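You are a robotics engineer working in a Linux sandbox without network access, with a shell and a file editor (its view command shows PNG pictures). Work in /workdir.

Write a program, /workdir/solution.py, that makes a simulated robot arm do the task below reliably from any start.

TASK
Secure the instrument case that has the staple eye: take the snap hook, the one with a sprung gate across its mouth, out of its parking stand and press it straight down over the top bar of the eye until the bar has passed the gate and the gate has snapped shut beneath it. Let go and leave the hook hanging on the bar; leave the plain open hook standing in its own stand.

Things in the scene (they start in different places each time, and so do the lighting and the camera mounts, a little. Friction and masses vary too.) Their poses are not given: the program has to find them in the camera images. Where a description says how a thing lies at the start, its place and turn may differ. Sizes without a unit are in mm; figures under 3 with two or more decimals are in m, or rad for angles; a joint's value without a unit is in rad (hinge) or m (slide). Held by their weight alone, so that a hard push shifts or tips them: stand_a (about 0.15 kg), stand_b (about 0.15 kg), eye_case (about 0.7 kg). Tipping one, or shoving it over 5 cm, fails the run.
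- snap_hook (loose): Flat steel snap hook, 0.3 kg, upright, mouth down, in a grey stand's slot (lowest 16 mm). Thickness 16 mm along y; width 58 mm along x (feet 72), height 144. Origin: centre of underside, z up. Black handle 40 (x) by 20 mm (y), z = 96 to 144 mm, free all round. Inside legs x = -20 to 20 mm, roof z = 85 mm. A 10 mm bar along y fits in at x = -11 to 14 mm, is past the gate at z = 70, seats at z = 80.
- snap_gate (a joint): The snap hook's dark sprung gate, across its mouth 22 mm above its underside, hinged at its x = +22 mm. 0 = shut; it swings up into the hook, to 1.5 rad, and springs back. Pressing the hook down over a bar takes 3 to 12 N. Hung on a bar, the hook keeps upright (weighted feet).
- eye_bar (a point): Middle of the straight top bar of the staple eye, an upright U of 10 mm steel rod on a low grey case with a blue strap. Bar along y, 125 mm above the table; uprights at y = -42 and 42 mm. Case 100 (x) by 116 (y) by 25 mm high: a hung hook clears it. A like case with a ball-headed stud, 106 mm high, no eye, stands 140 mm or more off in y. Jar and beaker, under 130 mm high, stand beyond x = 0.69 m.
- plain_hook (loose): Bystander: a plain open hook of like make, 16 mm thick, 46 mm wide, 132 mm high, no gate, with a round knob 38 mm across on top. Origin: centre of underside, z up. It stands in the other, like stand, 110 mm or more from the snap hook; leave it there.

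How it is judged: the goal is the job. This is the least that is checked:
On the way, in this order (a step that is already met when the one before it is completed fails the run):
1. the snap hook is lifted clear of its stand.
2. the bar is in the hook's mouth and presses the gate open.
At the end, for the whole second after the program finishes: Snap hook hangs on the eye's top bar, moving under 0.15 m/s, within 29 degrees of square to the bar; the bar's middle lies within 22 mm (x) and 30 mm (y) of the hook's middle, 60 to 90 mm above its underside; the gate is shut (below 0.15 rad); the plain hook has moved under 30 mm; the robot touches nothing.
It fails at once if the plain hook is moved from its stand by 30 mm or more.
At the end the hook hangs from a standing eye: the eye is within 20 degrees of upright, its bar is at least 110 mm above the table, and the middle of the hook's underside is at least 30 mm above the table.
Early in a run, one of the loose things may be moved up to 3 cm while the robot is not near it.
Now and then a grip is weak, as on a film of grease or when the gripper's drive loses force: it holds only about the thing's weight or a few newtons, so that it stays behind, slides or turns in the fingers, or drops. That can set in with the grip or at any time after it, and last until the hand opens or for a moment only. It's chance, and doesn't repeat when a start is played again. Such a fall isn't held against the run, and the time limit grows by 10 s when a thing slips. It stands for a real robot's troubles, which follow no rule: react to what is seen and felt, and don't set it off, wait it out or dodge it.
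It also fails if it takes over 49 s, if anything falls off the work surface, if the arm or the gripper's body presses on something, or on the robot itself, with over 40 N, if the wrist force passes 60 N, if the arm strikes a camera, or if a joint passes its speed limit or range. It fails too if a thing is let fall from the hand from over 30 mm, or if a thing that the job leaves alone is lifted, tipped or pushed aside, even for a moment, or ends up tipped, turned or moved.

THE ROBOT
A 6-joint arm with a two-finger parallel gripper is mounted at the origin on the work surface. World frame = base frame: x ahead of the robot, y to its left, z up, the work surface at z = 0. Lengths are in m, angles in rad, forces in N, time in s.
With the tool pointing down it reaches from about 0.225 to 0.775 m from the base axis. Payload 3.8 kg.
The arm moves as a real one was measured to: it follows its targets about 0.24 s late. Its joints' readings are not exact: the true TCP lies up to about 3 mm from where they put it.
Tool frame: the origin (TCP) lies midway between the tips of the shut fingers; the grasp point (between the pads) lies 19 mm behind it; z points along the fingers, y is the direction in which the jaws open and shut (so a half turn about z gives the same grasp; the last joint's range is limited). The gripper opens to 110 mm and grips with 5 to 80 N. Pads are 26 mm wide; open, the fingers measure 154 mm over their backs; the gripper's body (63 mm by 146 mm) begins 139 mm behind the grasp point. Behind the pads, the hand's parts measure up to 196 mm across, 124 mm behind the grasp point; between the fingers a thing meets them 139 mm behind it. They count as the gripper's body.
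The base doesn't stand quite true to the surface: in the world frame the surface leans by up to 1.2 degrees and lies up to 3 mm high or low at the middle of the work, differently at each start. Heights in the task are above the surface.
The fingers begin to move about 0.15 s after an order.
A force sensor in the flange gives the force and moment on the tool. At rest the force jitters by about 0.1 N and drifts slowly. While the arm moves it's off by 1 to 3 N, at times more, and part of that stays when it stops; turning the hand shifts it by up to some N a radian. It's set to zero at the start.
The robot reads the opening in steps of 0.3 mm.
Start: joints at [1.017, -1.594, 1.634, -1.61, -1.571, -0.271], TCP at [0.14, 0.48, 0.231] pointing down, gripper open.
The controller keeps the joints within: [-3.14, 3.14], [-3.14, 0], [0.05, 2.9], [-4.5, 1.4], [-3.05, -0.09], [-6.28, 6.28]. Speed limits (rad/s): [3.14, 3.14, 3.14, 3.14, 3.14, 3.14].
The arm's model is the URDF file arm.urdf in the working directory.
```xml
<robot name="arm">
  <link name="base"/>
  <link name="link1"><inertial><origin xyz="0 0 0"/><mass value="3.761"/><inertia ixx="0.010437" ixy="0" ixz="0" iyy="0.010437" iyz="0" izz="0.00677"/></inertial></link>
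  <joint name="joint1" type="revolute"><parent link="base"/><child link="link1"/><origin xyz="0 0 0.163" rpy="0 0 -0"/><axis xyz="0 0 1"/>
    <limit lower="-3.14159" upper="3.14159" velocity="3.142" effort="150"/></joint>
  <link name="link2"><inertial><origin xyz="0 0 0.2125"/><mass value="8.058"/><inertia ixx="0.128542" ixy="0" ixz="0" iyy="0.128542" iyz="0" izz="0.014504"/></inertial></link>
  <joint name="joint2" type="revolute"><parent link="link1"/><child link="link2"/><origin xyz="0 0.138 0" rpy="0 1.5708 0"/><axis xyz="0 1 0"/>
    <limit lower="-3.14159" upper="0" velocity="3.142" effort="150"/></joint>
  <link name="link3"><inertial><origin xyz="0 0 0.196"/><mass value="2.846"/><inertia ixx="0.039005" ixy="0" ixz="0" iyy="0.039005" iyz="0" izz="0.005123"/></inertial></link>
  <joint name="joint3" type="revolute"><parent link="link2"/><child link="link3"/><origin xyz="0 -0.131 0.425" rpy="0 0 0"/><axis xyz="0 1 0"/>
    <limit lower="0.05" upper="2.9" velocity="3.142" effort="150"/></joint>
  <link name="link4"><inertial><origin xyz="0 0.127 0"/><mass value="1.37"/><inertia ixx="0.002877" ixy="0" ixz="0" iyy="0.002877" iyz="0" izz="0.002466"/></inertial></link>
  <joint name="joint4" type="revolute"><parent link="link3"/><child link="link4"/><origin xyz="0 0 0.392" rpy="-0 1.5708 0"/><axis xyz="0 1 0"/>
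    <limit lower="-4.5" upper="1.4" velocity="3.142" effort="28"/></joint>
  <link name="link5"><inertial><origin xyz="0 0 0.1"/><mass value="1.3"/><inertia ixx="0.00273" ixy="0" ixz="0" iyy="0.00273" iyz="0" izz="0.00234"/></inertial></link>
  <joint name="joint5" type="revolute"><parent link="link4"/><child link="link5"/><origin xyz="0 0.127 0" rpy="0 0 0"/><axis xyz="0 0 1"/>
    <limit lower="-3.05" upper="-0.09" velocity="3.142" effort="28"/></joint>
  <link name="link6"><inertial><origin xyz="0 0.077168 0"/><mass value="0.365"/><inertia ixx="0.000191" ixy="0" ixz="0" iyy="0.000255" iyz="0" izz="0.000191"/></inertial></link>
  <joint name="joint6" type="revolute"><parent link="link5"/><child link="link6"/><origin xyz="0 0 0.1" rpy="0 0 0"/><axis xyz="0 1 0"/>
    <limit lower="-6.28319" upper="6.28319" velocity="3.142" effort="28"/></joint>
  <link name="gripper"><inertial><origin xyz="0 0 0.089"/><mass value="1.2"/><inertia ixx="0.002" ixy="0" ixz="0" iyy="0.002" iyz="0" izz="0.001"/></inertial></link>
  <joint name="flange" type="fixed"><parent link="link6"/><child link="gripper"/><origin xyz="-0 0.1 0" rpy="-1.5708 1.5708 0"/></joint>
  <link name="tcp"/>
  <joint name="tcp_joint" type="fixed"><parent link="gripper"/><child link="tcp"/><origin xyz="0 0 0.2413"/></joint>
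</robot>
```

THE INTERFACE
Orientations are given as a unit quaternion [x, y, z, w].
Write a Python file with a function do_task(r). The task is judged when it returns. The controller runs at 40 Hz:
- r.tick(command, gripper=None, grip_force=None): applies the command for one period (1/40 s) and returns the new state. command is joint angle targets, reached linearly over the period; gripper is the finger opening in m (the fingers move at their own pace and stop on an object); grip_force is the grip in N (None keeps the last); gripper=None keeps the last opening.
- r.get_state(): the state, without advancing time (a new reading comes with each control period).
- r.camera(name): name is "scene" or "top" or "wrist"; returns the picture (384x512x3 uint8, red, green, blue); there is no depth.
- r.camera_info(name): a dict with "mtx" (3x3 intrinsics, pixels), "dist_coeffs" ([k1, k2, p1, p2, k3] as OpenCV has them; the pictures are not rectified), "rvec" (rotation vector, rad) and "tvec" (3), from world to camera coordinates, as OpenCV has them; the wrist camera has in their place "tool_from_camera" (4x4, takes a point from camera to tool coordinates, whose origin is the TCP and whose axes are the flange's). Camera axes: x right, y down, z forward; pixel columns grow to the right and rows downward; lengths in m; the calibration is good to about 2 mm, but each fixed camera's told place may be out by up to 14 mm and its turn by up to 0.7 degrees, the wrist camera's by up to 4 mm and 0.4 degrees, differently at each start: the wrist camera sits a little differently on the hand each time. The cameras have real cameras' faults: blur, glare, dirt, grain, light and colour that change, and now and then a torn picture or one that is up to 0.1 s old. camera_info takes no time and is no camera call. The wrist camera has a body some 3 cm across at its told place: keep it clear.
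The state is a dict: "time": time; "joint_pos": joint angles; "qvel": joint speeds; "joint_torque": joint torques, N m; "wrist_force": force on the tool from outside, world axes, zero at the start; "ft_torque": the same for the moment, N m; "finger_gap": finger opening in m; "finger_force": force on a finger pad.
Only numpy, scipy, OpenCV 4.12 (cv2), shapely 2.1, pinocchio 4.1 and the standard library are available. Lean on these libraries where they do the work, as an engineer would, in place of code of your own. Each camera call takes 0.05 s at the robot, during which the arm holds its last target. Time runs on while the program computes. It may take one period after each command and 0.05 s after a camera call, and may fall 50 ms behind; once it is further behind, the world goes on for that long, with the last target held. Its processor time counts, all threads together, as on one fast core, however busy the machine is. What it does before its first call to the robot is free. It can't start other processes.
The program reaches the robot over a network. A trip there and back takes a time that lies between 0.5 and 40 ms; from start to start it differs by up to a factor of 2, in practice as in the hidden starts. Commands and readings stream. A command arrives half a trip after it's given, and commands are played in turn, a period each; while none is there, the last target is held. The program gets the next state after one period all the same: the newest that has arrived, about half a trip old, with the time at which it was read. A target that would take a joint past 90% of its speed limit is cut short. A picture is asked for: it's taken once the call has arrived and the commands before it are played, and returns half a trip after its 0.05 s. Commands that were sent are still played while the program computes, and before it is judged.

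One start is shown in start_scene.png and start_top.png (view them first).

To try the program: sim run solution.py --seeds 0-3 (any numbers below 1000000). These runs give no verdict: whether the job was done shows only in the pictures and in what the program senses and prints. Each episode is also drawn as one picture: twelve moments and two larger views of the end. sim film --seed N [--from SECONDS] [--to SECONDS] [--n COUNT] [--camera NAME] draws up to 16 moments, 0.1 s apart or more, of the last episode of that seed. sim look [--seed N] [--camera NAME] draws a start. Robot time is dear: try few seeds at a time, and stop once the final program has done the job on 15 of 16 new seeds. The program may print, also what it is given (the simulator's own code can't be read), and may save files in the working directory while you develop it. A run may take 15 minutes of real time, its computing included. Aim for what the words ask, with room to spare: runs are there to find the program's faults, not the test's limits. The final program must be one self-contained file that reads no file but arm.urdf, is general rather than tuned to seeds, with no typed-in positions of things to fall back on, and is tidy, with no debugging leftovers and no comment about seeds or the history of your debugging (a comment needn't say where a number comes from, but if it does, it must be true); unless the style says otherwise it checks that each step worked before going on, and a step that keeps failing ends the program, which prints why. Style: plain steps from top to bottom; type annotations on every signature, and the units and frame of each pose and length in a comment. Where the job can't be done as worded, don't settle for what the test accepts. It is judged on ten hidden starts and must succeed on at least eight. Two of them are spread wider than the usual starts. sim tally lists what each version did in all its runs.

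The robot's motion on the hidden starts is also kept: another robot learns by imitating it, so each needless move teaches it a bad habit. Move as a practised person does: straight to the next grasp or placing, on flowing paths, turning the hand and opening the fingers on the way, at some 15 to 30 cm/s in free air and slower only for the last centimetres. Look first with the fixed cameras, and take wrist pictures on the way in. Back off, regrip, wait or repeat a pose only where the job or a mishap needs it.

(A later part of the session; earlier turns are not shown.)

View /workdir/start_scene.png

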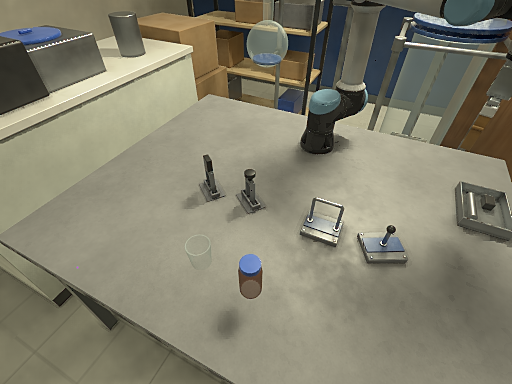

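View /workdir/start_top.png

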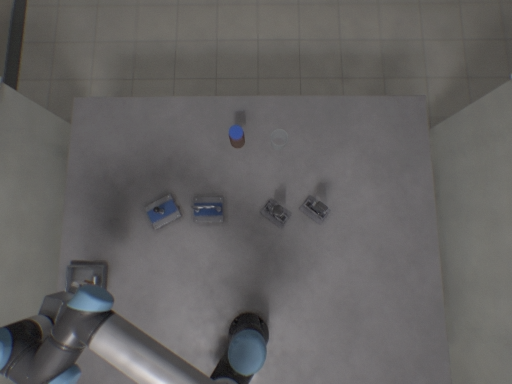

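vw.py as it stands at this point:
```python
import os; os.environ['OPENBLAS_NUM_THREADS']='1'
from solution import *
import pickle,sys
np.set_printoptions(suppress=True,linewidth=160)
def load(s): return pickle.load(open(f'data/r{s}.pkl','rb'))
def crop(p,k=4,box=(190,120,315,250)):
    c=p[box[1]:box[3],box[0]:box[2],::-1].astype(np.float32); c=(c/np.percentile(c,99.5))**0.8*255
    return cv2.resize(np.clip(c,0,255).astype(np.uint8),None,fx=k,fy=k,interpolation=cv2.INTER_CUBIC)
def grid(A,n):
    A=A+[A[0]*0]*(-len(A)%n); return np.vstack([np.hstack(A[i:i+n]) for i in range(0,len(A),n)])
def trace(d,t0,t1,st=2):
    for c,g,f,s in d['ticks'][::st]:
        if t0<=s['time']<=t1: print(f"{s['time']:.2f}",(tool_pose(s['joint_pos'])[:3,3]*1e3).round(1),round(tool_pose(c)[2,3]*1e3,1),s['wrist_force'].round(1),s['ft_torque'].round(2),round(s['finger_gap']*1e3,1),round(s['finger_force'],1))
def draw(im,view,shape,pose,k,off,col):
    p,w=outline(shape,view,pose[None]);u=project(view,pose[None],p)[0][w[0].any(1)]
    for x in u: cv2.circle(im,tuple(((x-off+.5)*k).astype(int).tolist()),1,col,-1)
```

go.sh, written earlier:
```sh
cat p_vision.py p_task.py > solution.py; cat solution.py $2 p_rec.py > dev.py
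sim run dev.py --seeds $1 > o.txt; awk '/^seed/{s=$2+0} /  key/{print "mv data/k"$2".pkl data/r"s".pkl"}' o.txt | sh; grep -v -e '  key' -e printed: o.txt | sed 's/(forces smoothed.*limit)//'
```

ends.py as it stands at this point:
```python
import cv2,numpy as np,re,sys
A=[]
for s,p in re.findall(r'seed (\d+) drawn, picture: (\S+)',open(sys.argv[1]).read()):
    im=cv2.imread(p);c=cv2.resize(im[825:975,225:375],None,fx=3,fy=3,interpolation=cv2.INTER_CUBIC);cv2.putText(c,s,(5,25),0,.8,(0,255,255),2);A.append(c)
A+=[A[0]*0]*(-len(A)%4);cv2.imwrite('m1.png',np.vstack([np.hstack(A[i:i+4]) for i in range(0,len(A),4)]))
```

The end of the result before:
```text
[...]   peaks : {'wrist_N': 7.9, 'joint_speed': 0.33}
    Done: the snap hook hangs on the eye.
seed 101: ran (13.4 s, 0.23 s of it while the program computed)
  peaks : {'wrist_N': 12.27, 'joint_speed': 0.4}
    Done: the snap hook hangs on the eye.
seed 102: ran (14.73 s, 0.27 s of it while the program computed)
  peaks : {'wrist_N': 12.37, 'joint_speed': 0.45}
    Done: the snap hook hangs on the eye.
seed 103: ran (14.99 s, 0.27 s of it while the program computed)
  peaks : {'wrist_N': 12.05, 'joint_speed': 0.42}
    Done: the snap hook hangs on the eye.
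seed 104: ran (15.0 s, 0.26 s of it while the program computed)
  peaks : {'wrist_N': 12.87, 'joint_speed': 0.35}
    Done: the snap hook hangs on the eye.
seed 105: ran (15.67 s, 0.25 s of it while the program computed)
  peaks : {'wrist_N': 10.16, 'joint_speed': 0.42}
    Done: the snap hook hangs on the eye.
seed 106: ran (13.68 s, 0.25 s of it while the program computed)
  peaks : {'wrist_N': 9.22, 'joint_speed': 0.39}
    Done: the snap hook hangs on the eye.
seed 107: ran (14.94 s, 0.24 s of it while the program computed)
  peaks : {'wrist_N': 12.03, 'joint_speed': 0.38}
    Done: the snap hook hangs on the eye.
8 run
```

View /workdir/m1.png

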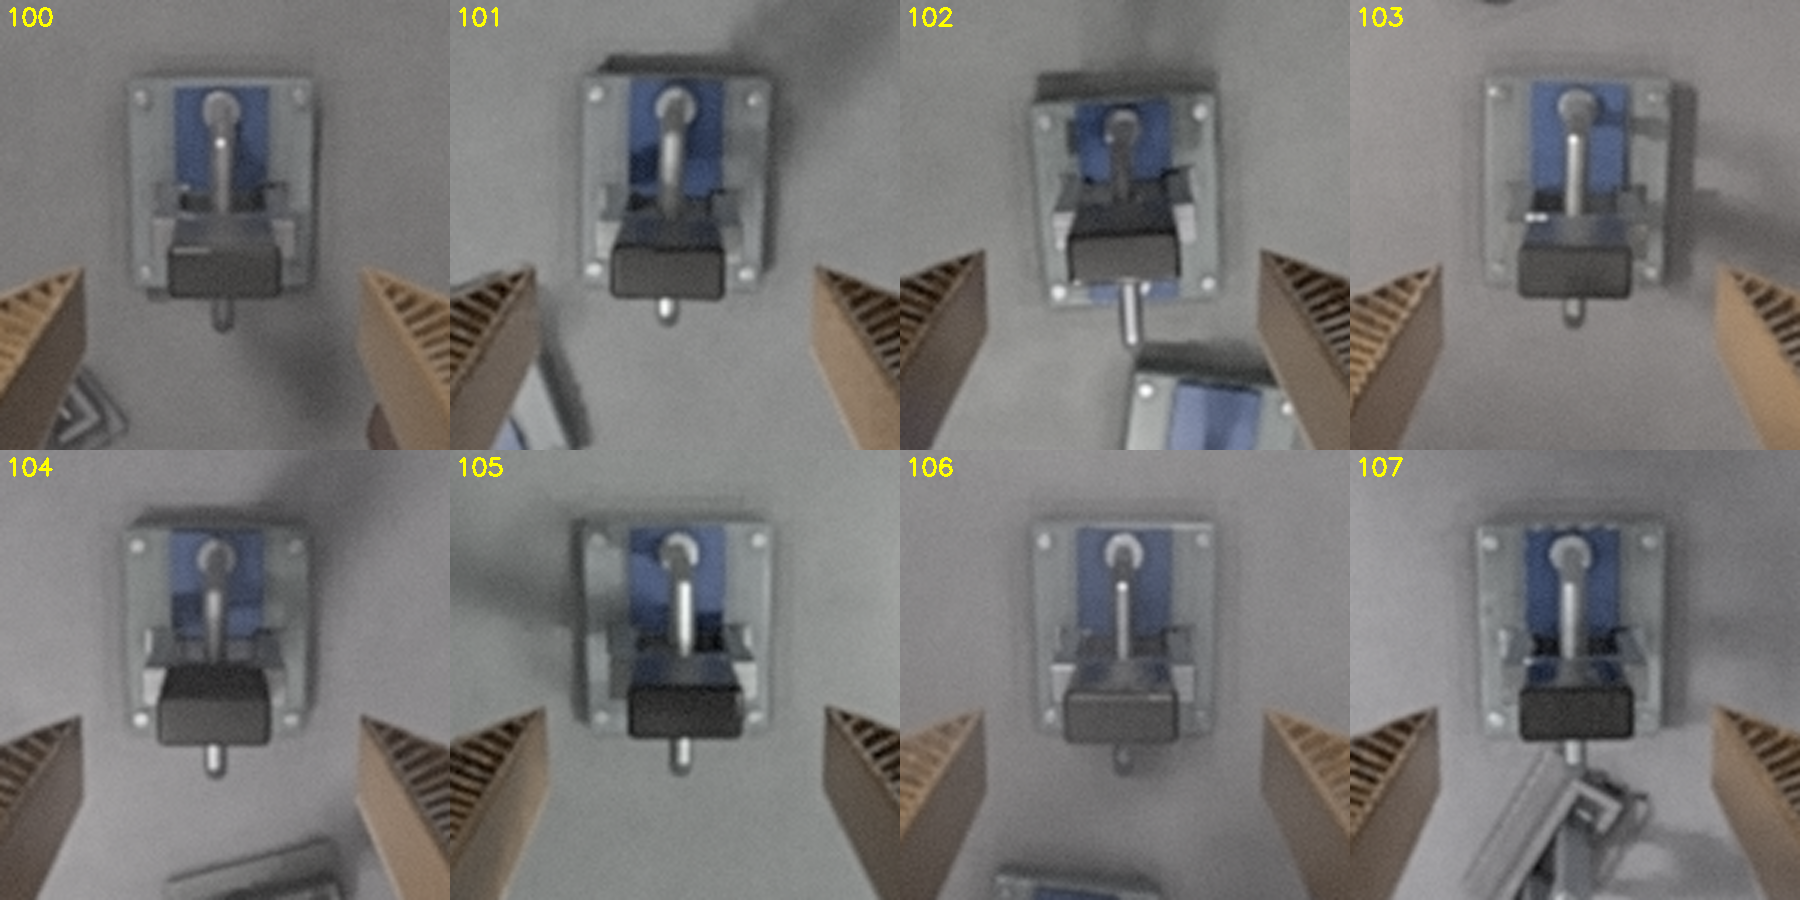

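```bash
cd /workdir; sim run solution.py --seeds 108-115 > f2.txt; sed 's/(forces smoothed.*limit)//' f2.txt | grep -v -e printed: -e drawn; python ends.py f2.txt
python - <<'E'
import cv2,numpy as np,re
A=[]
for s,p in re.findall(r'seed (\d+) drawn, picture: (\S+)',open('f1.txt').read()+open('f2.txt').read()):
    im=cv2.imread(p);c=np.hstack([im[60:200,60:270],im[510:650,960:1170]]);cv2.putText(c,s,(5,15),0,.5,(0,255,255),1);A.append(c)
cv2.imwrite('m2.png',cv2.resize(np.vstack([np.hstack(A[i:i+2]) for i in range(0,16,2)]),None,fx=1.7,fy=1.7,interpolation=cv2.INTER_CUBIC))
E
```

View /workdir/m1.png

View /workdir/m2.png

```text
seed 108: ran (14.16 s, 0.27 s of it while the program computed)
  peaks : {'wrist_N': 12.05, 'joint_speed': 0.36}
    Done: the snap hook hangs on the eye.
seed 109: ran (14.01 s, 0.26 s of it while the program computed)
  peaks : {'wrist_N': 10.28, 'joint_speed': 0.3}
    Done: the snap hook hangs on the eye.
seed 110: ran (13.92 s, 0.28 s of it while the program computed)
  peaks : {'wrist_N': 10.91, 'joint_speed': 0.39}
    Done: the snap hook hangs on the eye.
seed 111: ran (15.95 s, 0.27 s of it while the program computed)
  peaks : {'wrist_N': 9.79, 'joint_speed': 0.47}
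    Done: the snap hook hangs on the eye.
seed 112: ran (15.44 s, 0.27 s of it while the program computed)
  peaks : {'wrist_N': 7.99, 'joint_speed': 0.38}
    Done: the snap hook hangs on the eye.
seed 113: ran (14.79 s, 0.26 s of it while the program computed)
  peaks : {'wrist_N': 12.42, 'joint_speed': 0.4}
    Done: the snap hook hangs on the eye.
seed 114: ran (14.96 s, 0.25 s of it while the program computed)
  peaks : {'wrist_N': 10.07, 'joint_speed': 0.46}
    Done: the snap hook hangs on the eye.
seed 115: ran (14.44 s, 0.26 s of it while the program computed)
  peaks : {'wrist_N': 10.09, 'joint_speed': 0.48}
    Done: the snap hook hangs on the eye.
8 run
```

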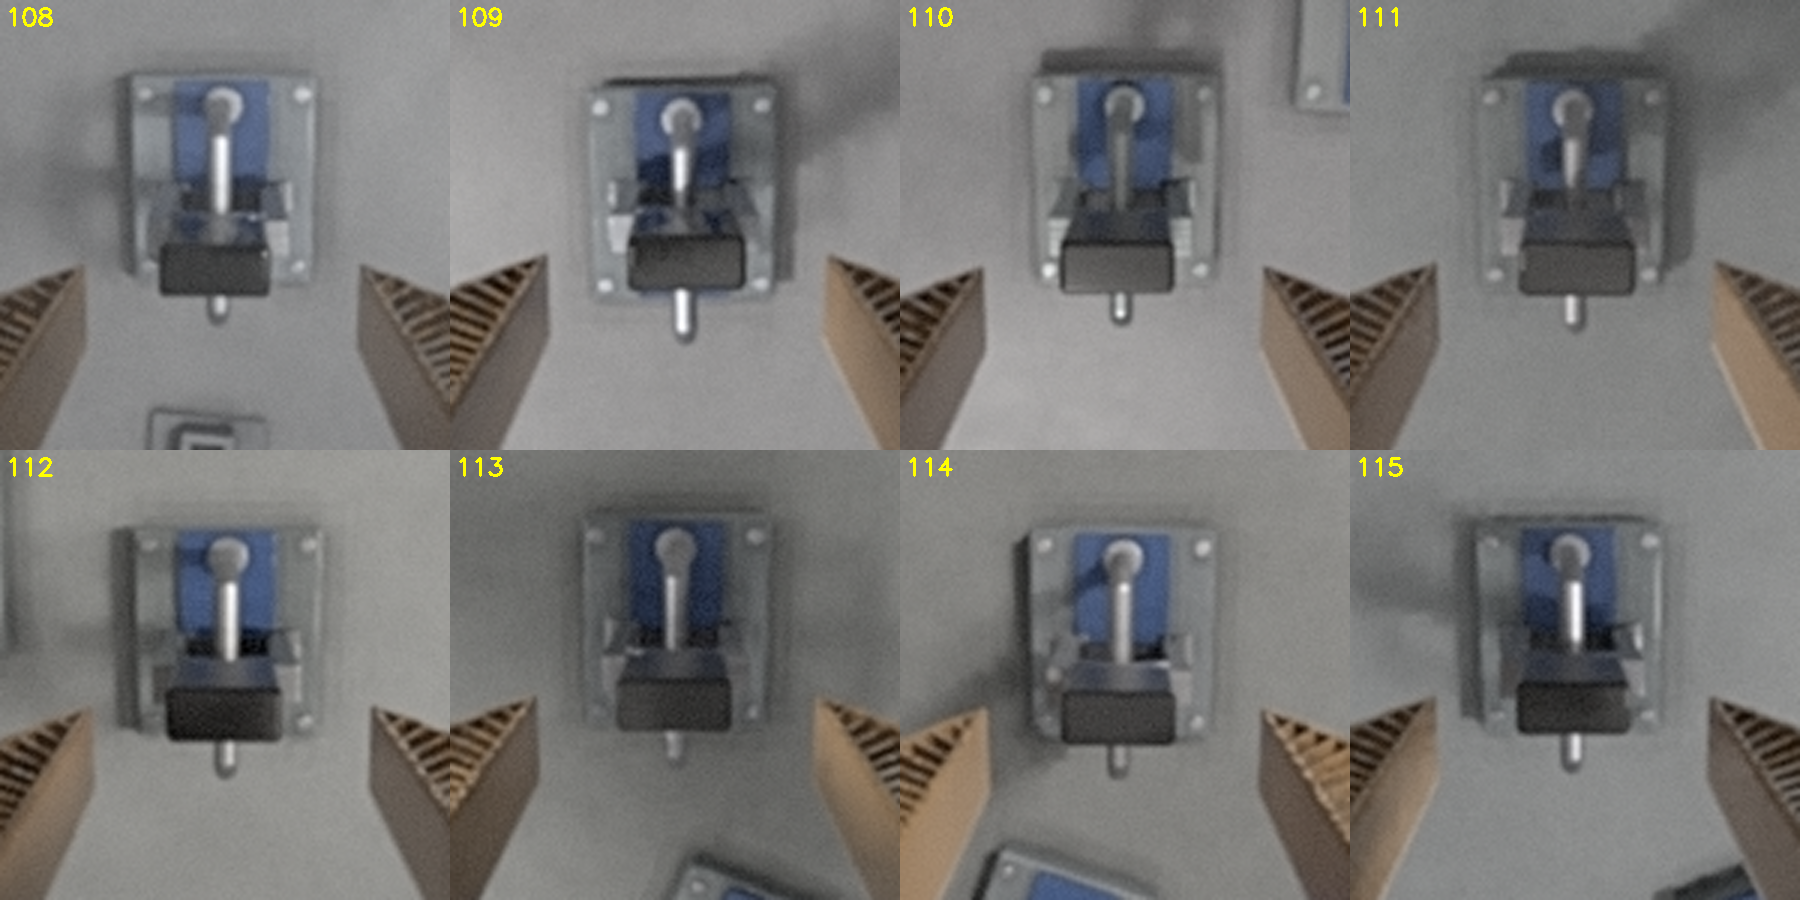

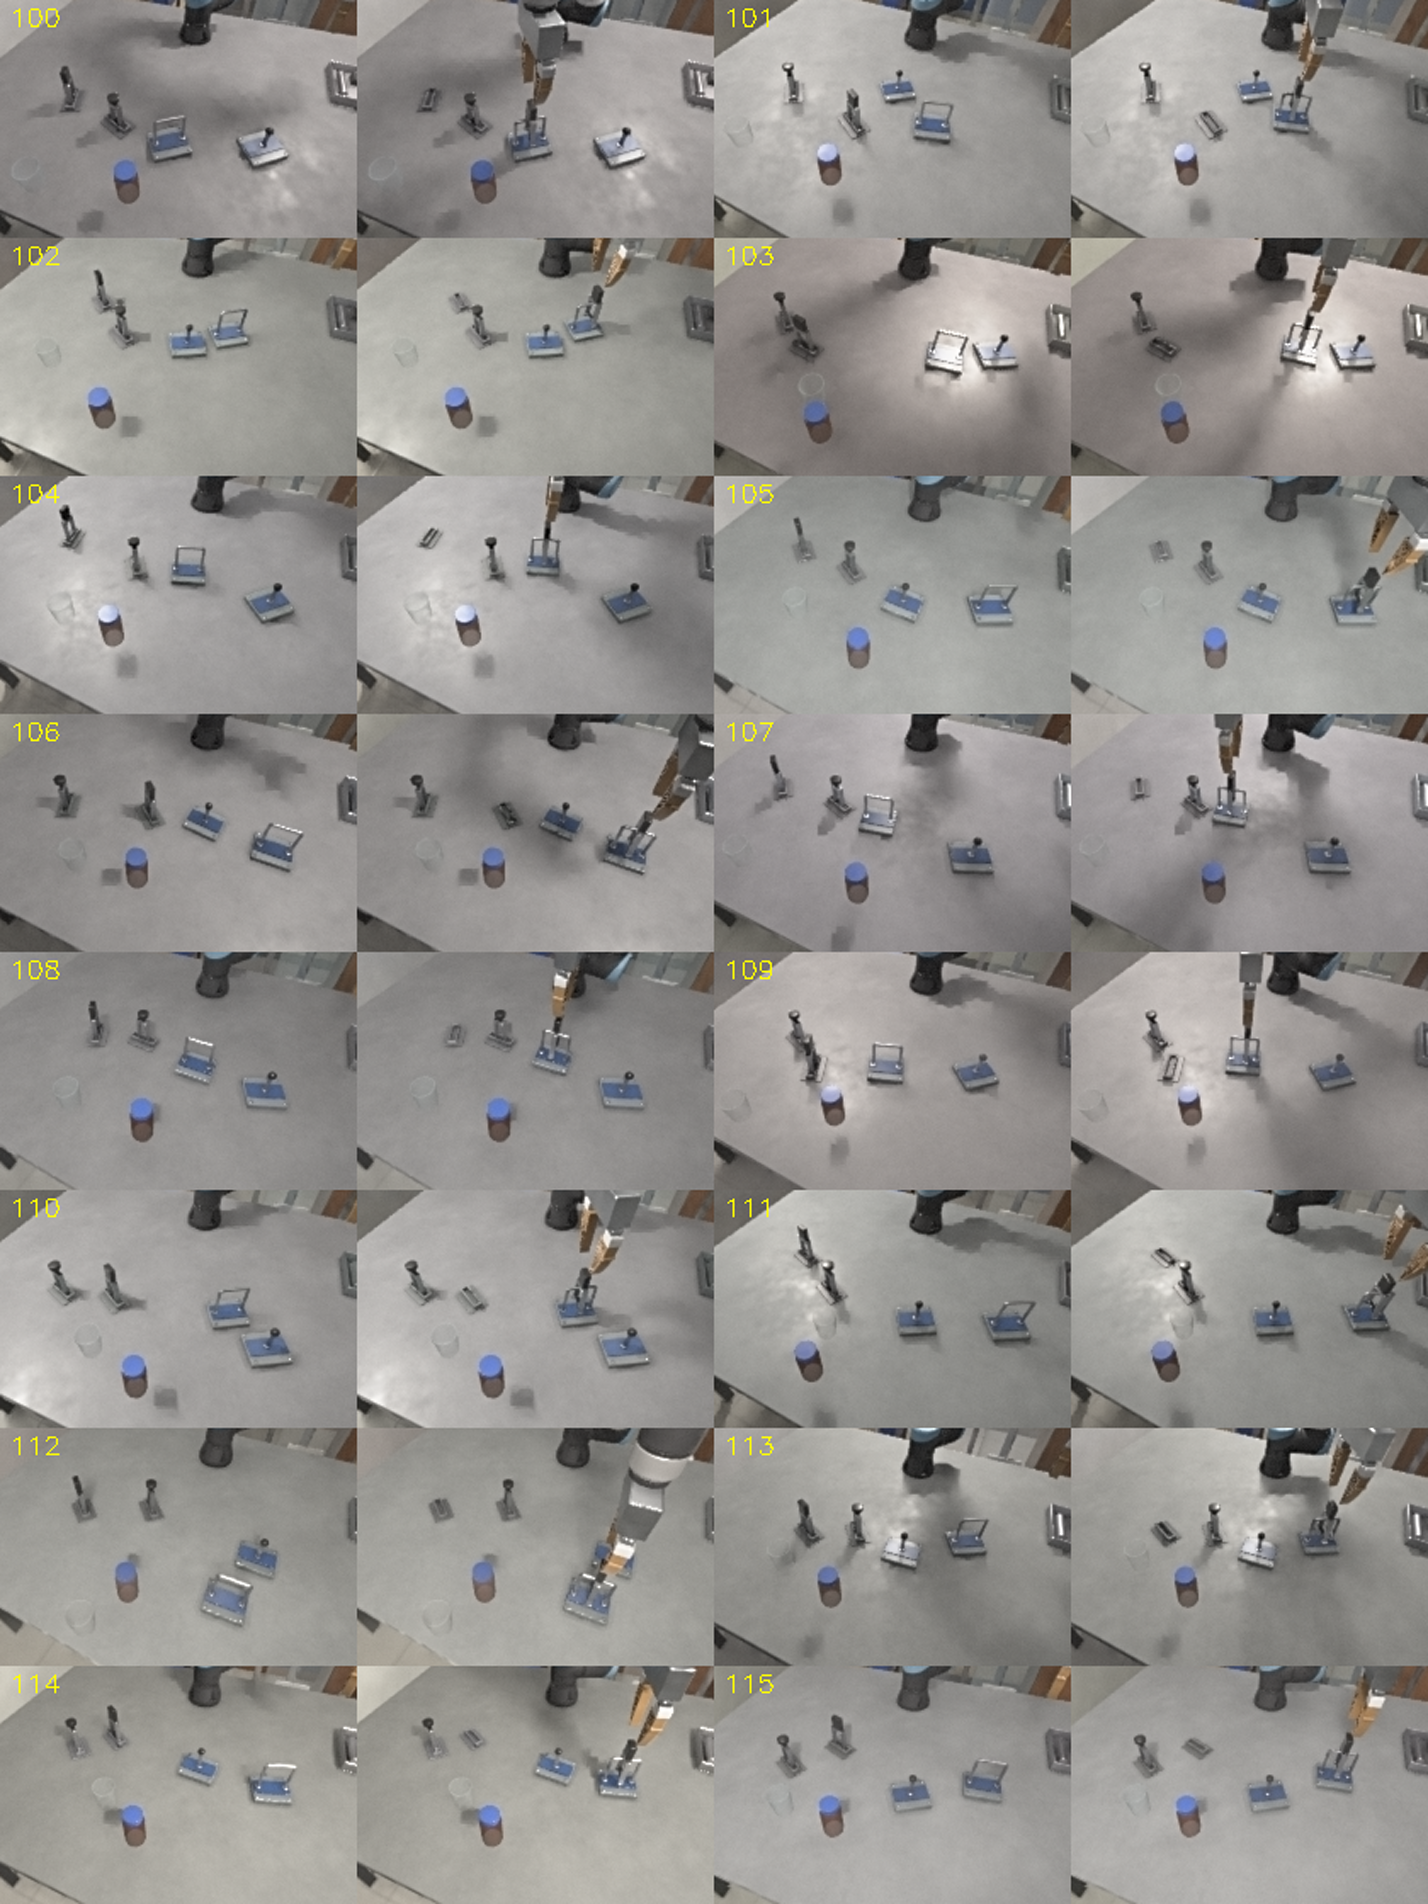

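```bash
cd /workdir; cat > replay.py <<'E'
from vw import *
class R:
    def __init__(s,d): s.d=d;s.i=0;s.p=0;s.st=d['pics'][0][2]
    def get_state(s): return s.st
    def camera_info(s,n): return s.d['info'][n]
    def tick(s,c,g=None,f=None):
        s.st=s.d['ticks'][min(s.i,len(s.d['ticks'])-1)][3];s.i+=1;return s.st
    def camera(s,n):
        P=[p for p in s.d['pics'] if p[0]==n];p=min(P,key=lambda p:abs(p[4]-s.i));s.i=p[4];s.st=p[3];return p[1]
for s in (15,16,9,14,18):
    print('--',s);do_task(R(load(s)))
E
python replay.py; python - <<'E'
import ast
t=ast.parse(open('/workdir/solution.py').read())
print('unannotated',[f.name for f in ast.walk(t) if isinstance(f,ast.FunctionDef) and (f.returns is None or any(a.annotation is None and a.arg!='self' for a in f.args.args))])
E
grep -n -i -e seed -e 'print(' -e 'open(' solution.py; sim tally | tail -8
mkdir -p dev && mv data *.txt m?.png pr t?.py i?.py inj_*.py p_*.py ex*.py fit*.py geo.py u.py vw.py probe.py dev.py go.sh ends.py replay.py dev/; rm -rf __pycache__; ls
```

```text
-- 15
7.2 s: the hook slipped out of the fingers
Done: the snap hook hangs on the eye.
-- 16
9.8 s: the hook slid in the fingers and was put back
Done: the snap hook hangs on the eye.
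-- 9
7.4 s: the hook slipped out of the fingers
Done: the snap hook hangs on the eye.
-- 14
7.4 s: the hook slipped out of the fingers
Done: the snap hook hangs on the eye.
-- 18
7.2 s: the hook slipped out of the fingers
Gave up: the hand can't get at the fallen hook.
unannotated []
980:            print(f"{arm.state['time']:.1f} s: {mishap}")
989:        print("Done: the snap hook hangs on the eye.")
991:        print(f"Gave up: {reason}.")
version 12, dev.py: 1 runs, on seeds 9; peak wrist force 5 N, highest fall 114 mm, largest shift of a thing to be left alone 2 mm
version 13, dev.py: 1 runs, on seeds 15; peak wrist force 9 N, highest fall 0 mm, largest shift of a thing to be left alone 0 mm
version 14, dev.py: 1 runs, on seeds 16; peak wrist force 11 N, highest fall 0 mm, largest shift of a thing to be left alone 0 mm
version 15, dev.py: 1 runs, on seeds 9; peak wrist force 5 N, highest fall 102 mm, largest shift of a thing to be left alone 2 mm
version 16, dev.py: 3 runs, on seeds 9,17-18; peak wrist force 9 N, highest fall 115 mm, largest shift of a thing to be left alone 2 mm
version 17, dev.py: 1 runs, on seeds 19; peak wrist force 8 N, highest fall 0 mm, largest shift of a thing to be left alone 0 mm
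version 18, dev.py: 1 runs, on seeds 0; peak wrist force 21 N, highest fall 7 mm, largest shift of a thing to be left alone 0 mm
version 19, solution.py as it stands: 16 runs, on seeds 100-115; peak wrist force 13 N, highest fall 0 mm, largest shift of a thing to be left alone 0 mm
arm.urdf
dev
pics
solution.py
start_scene.png
start_top.png
```

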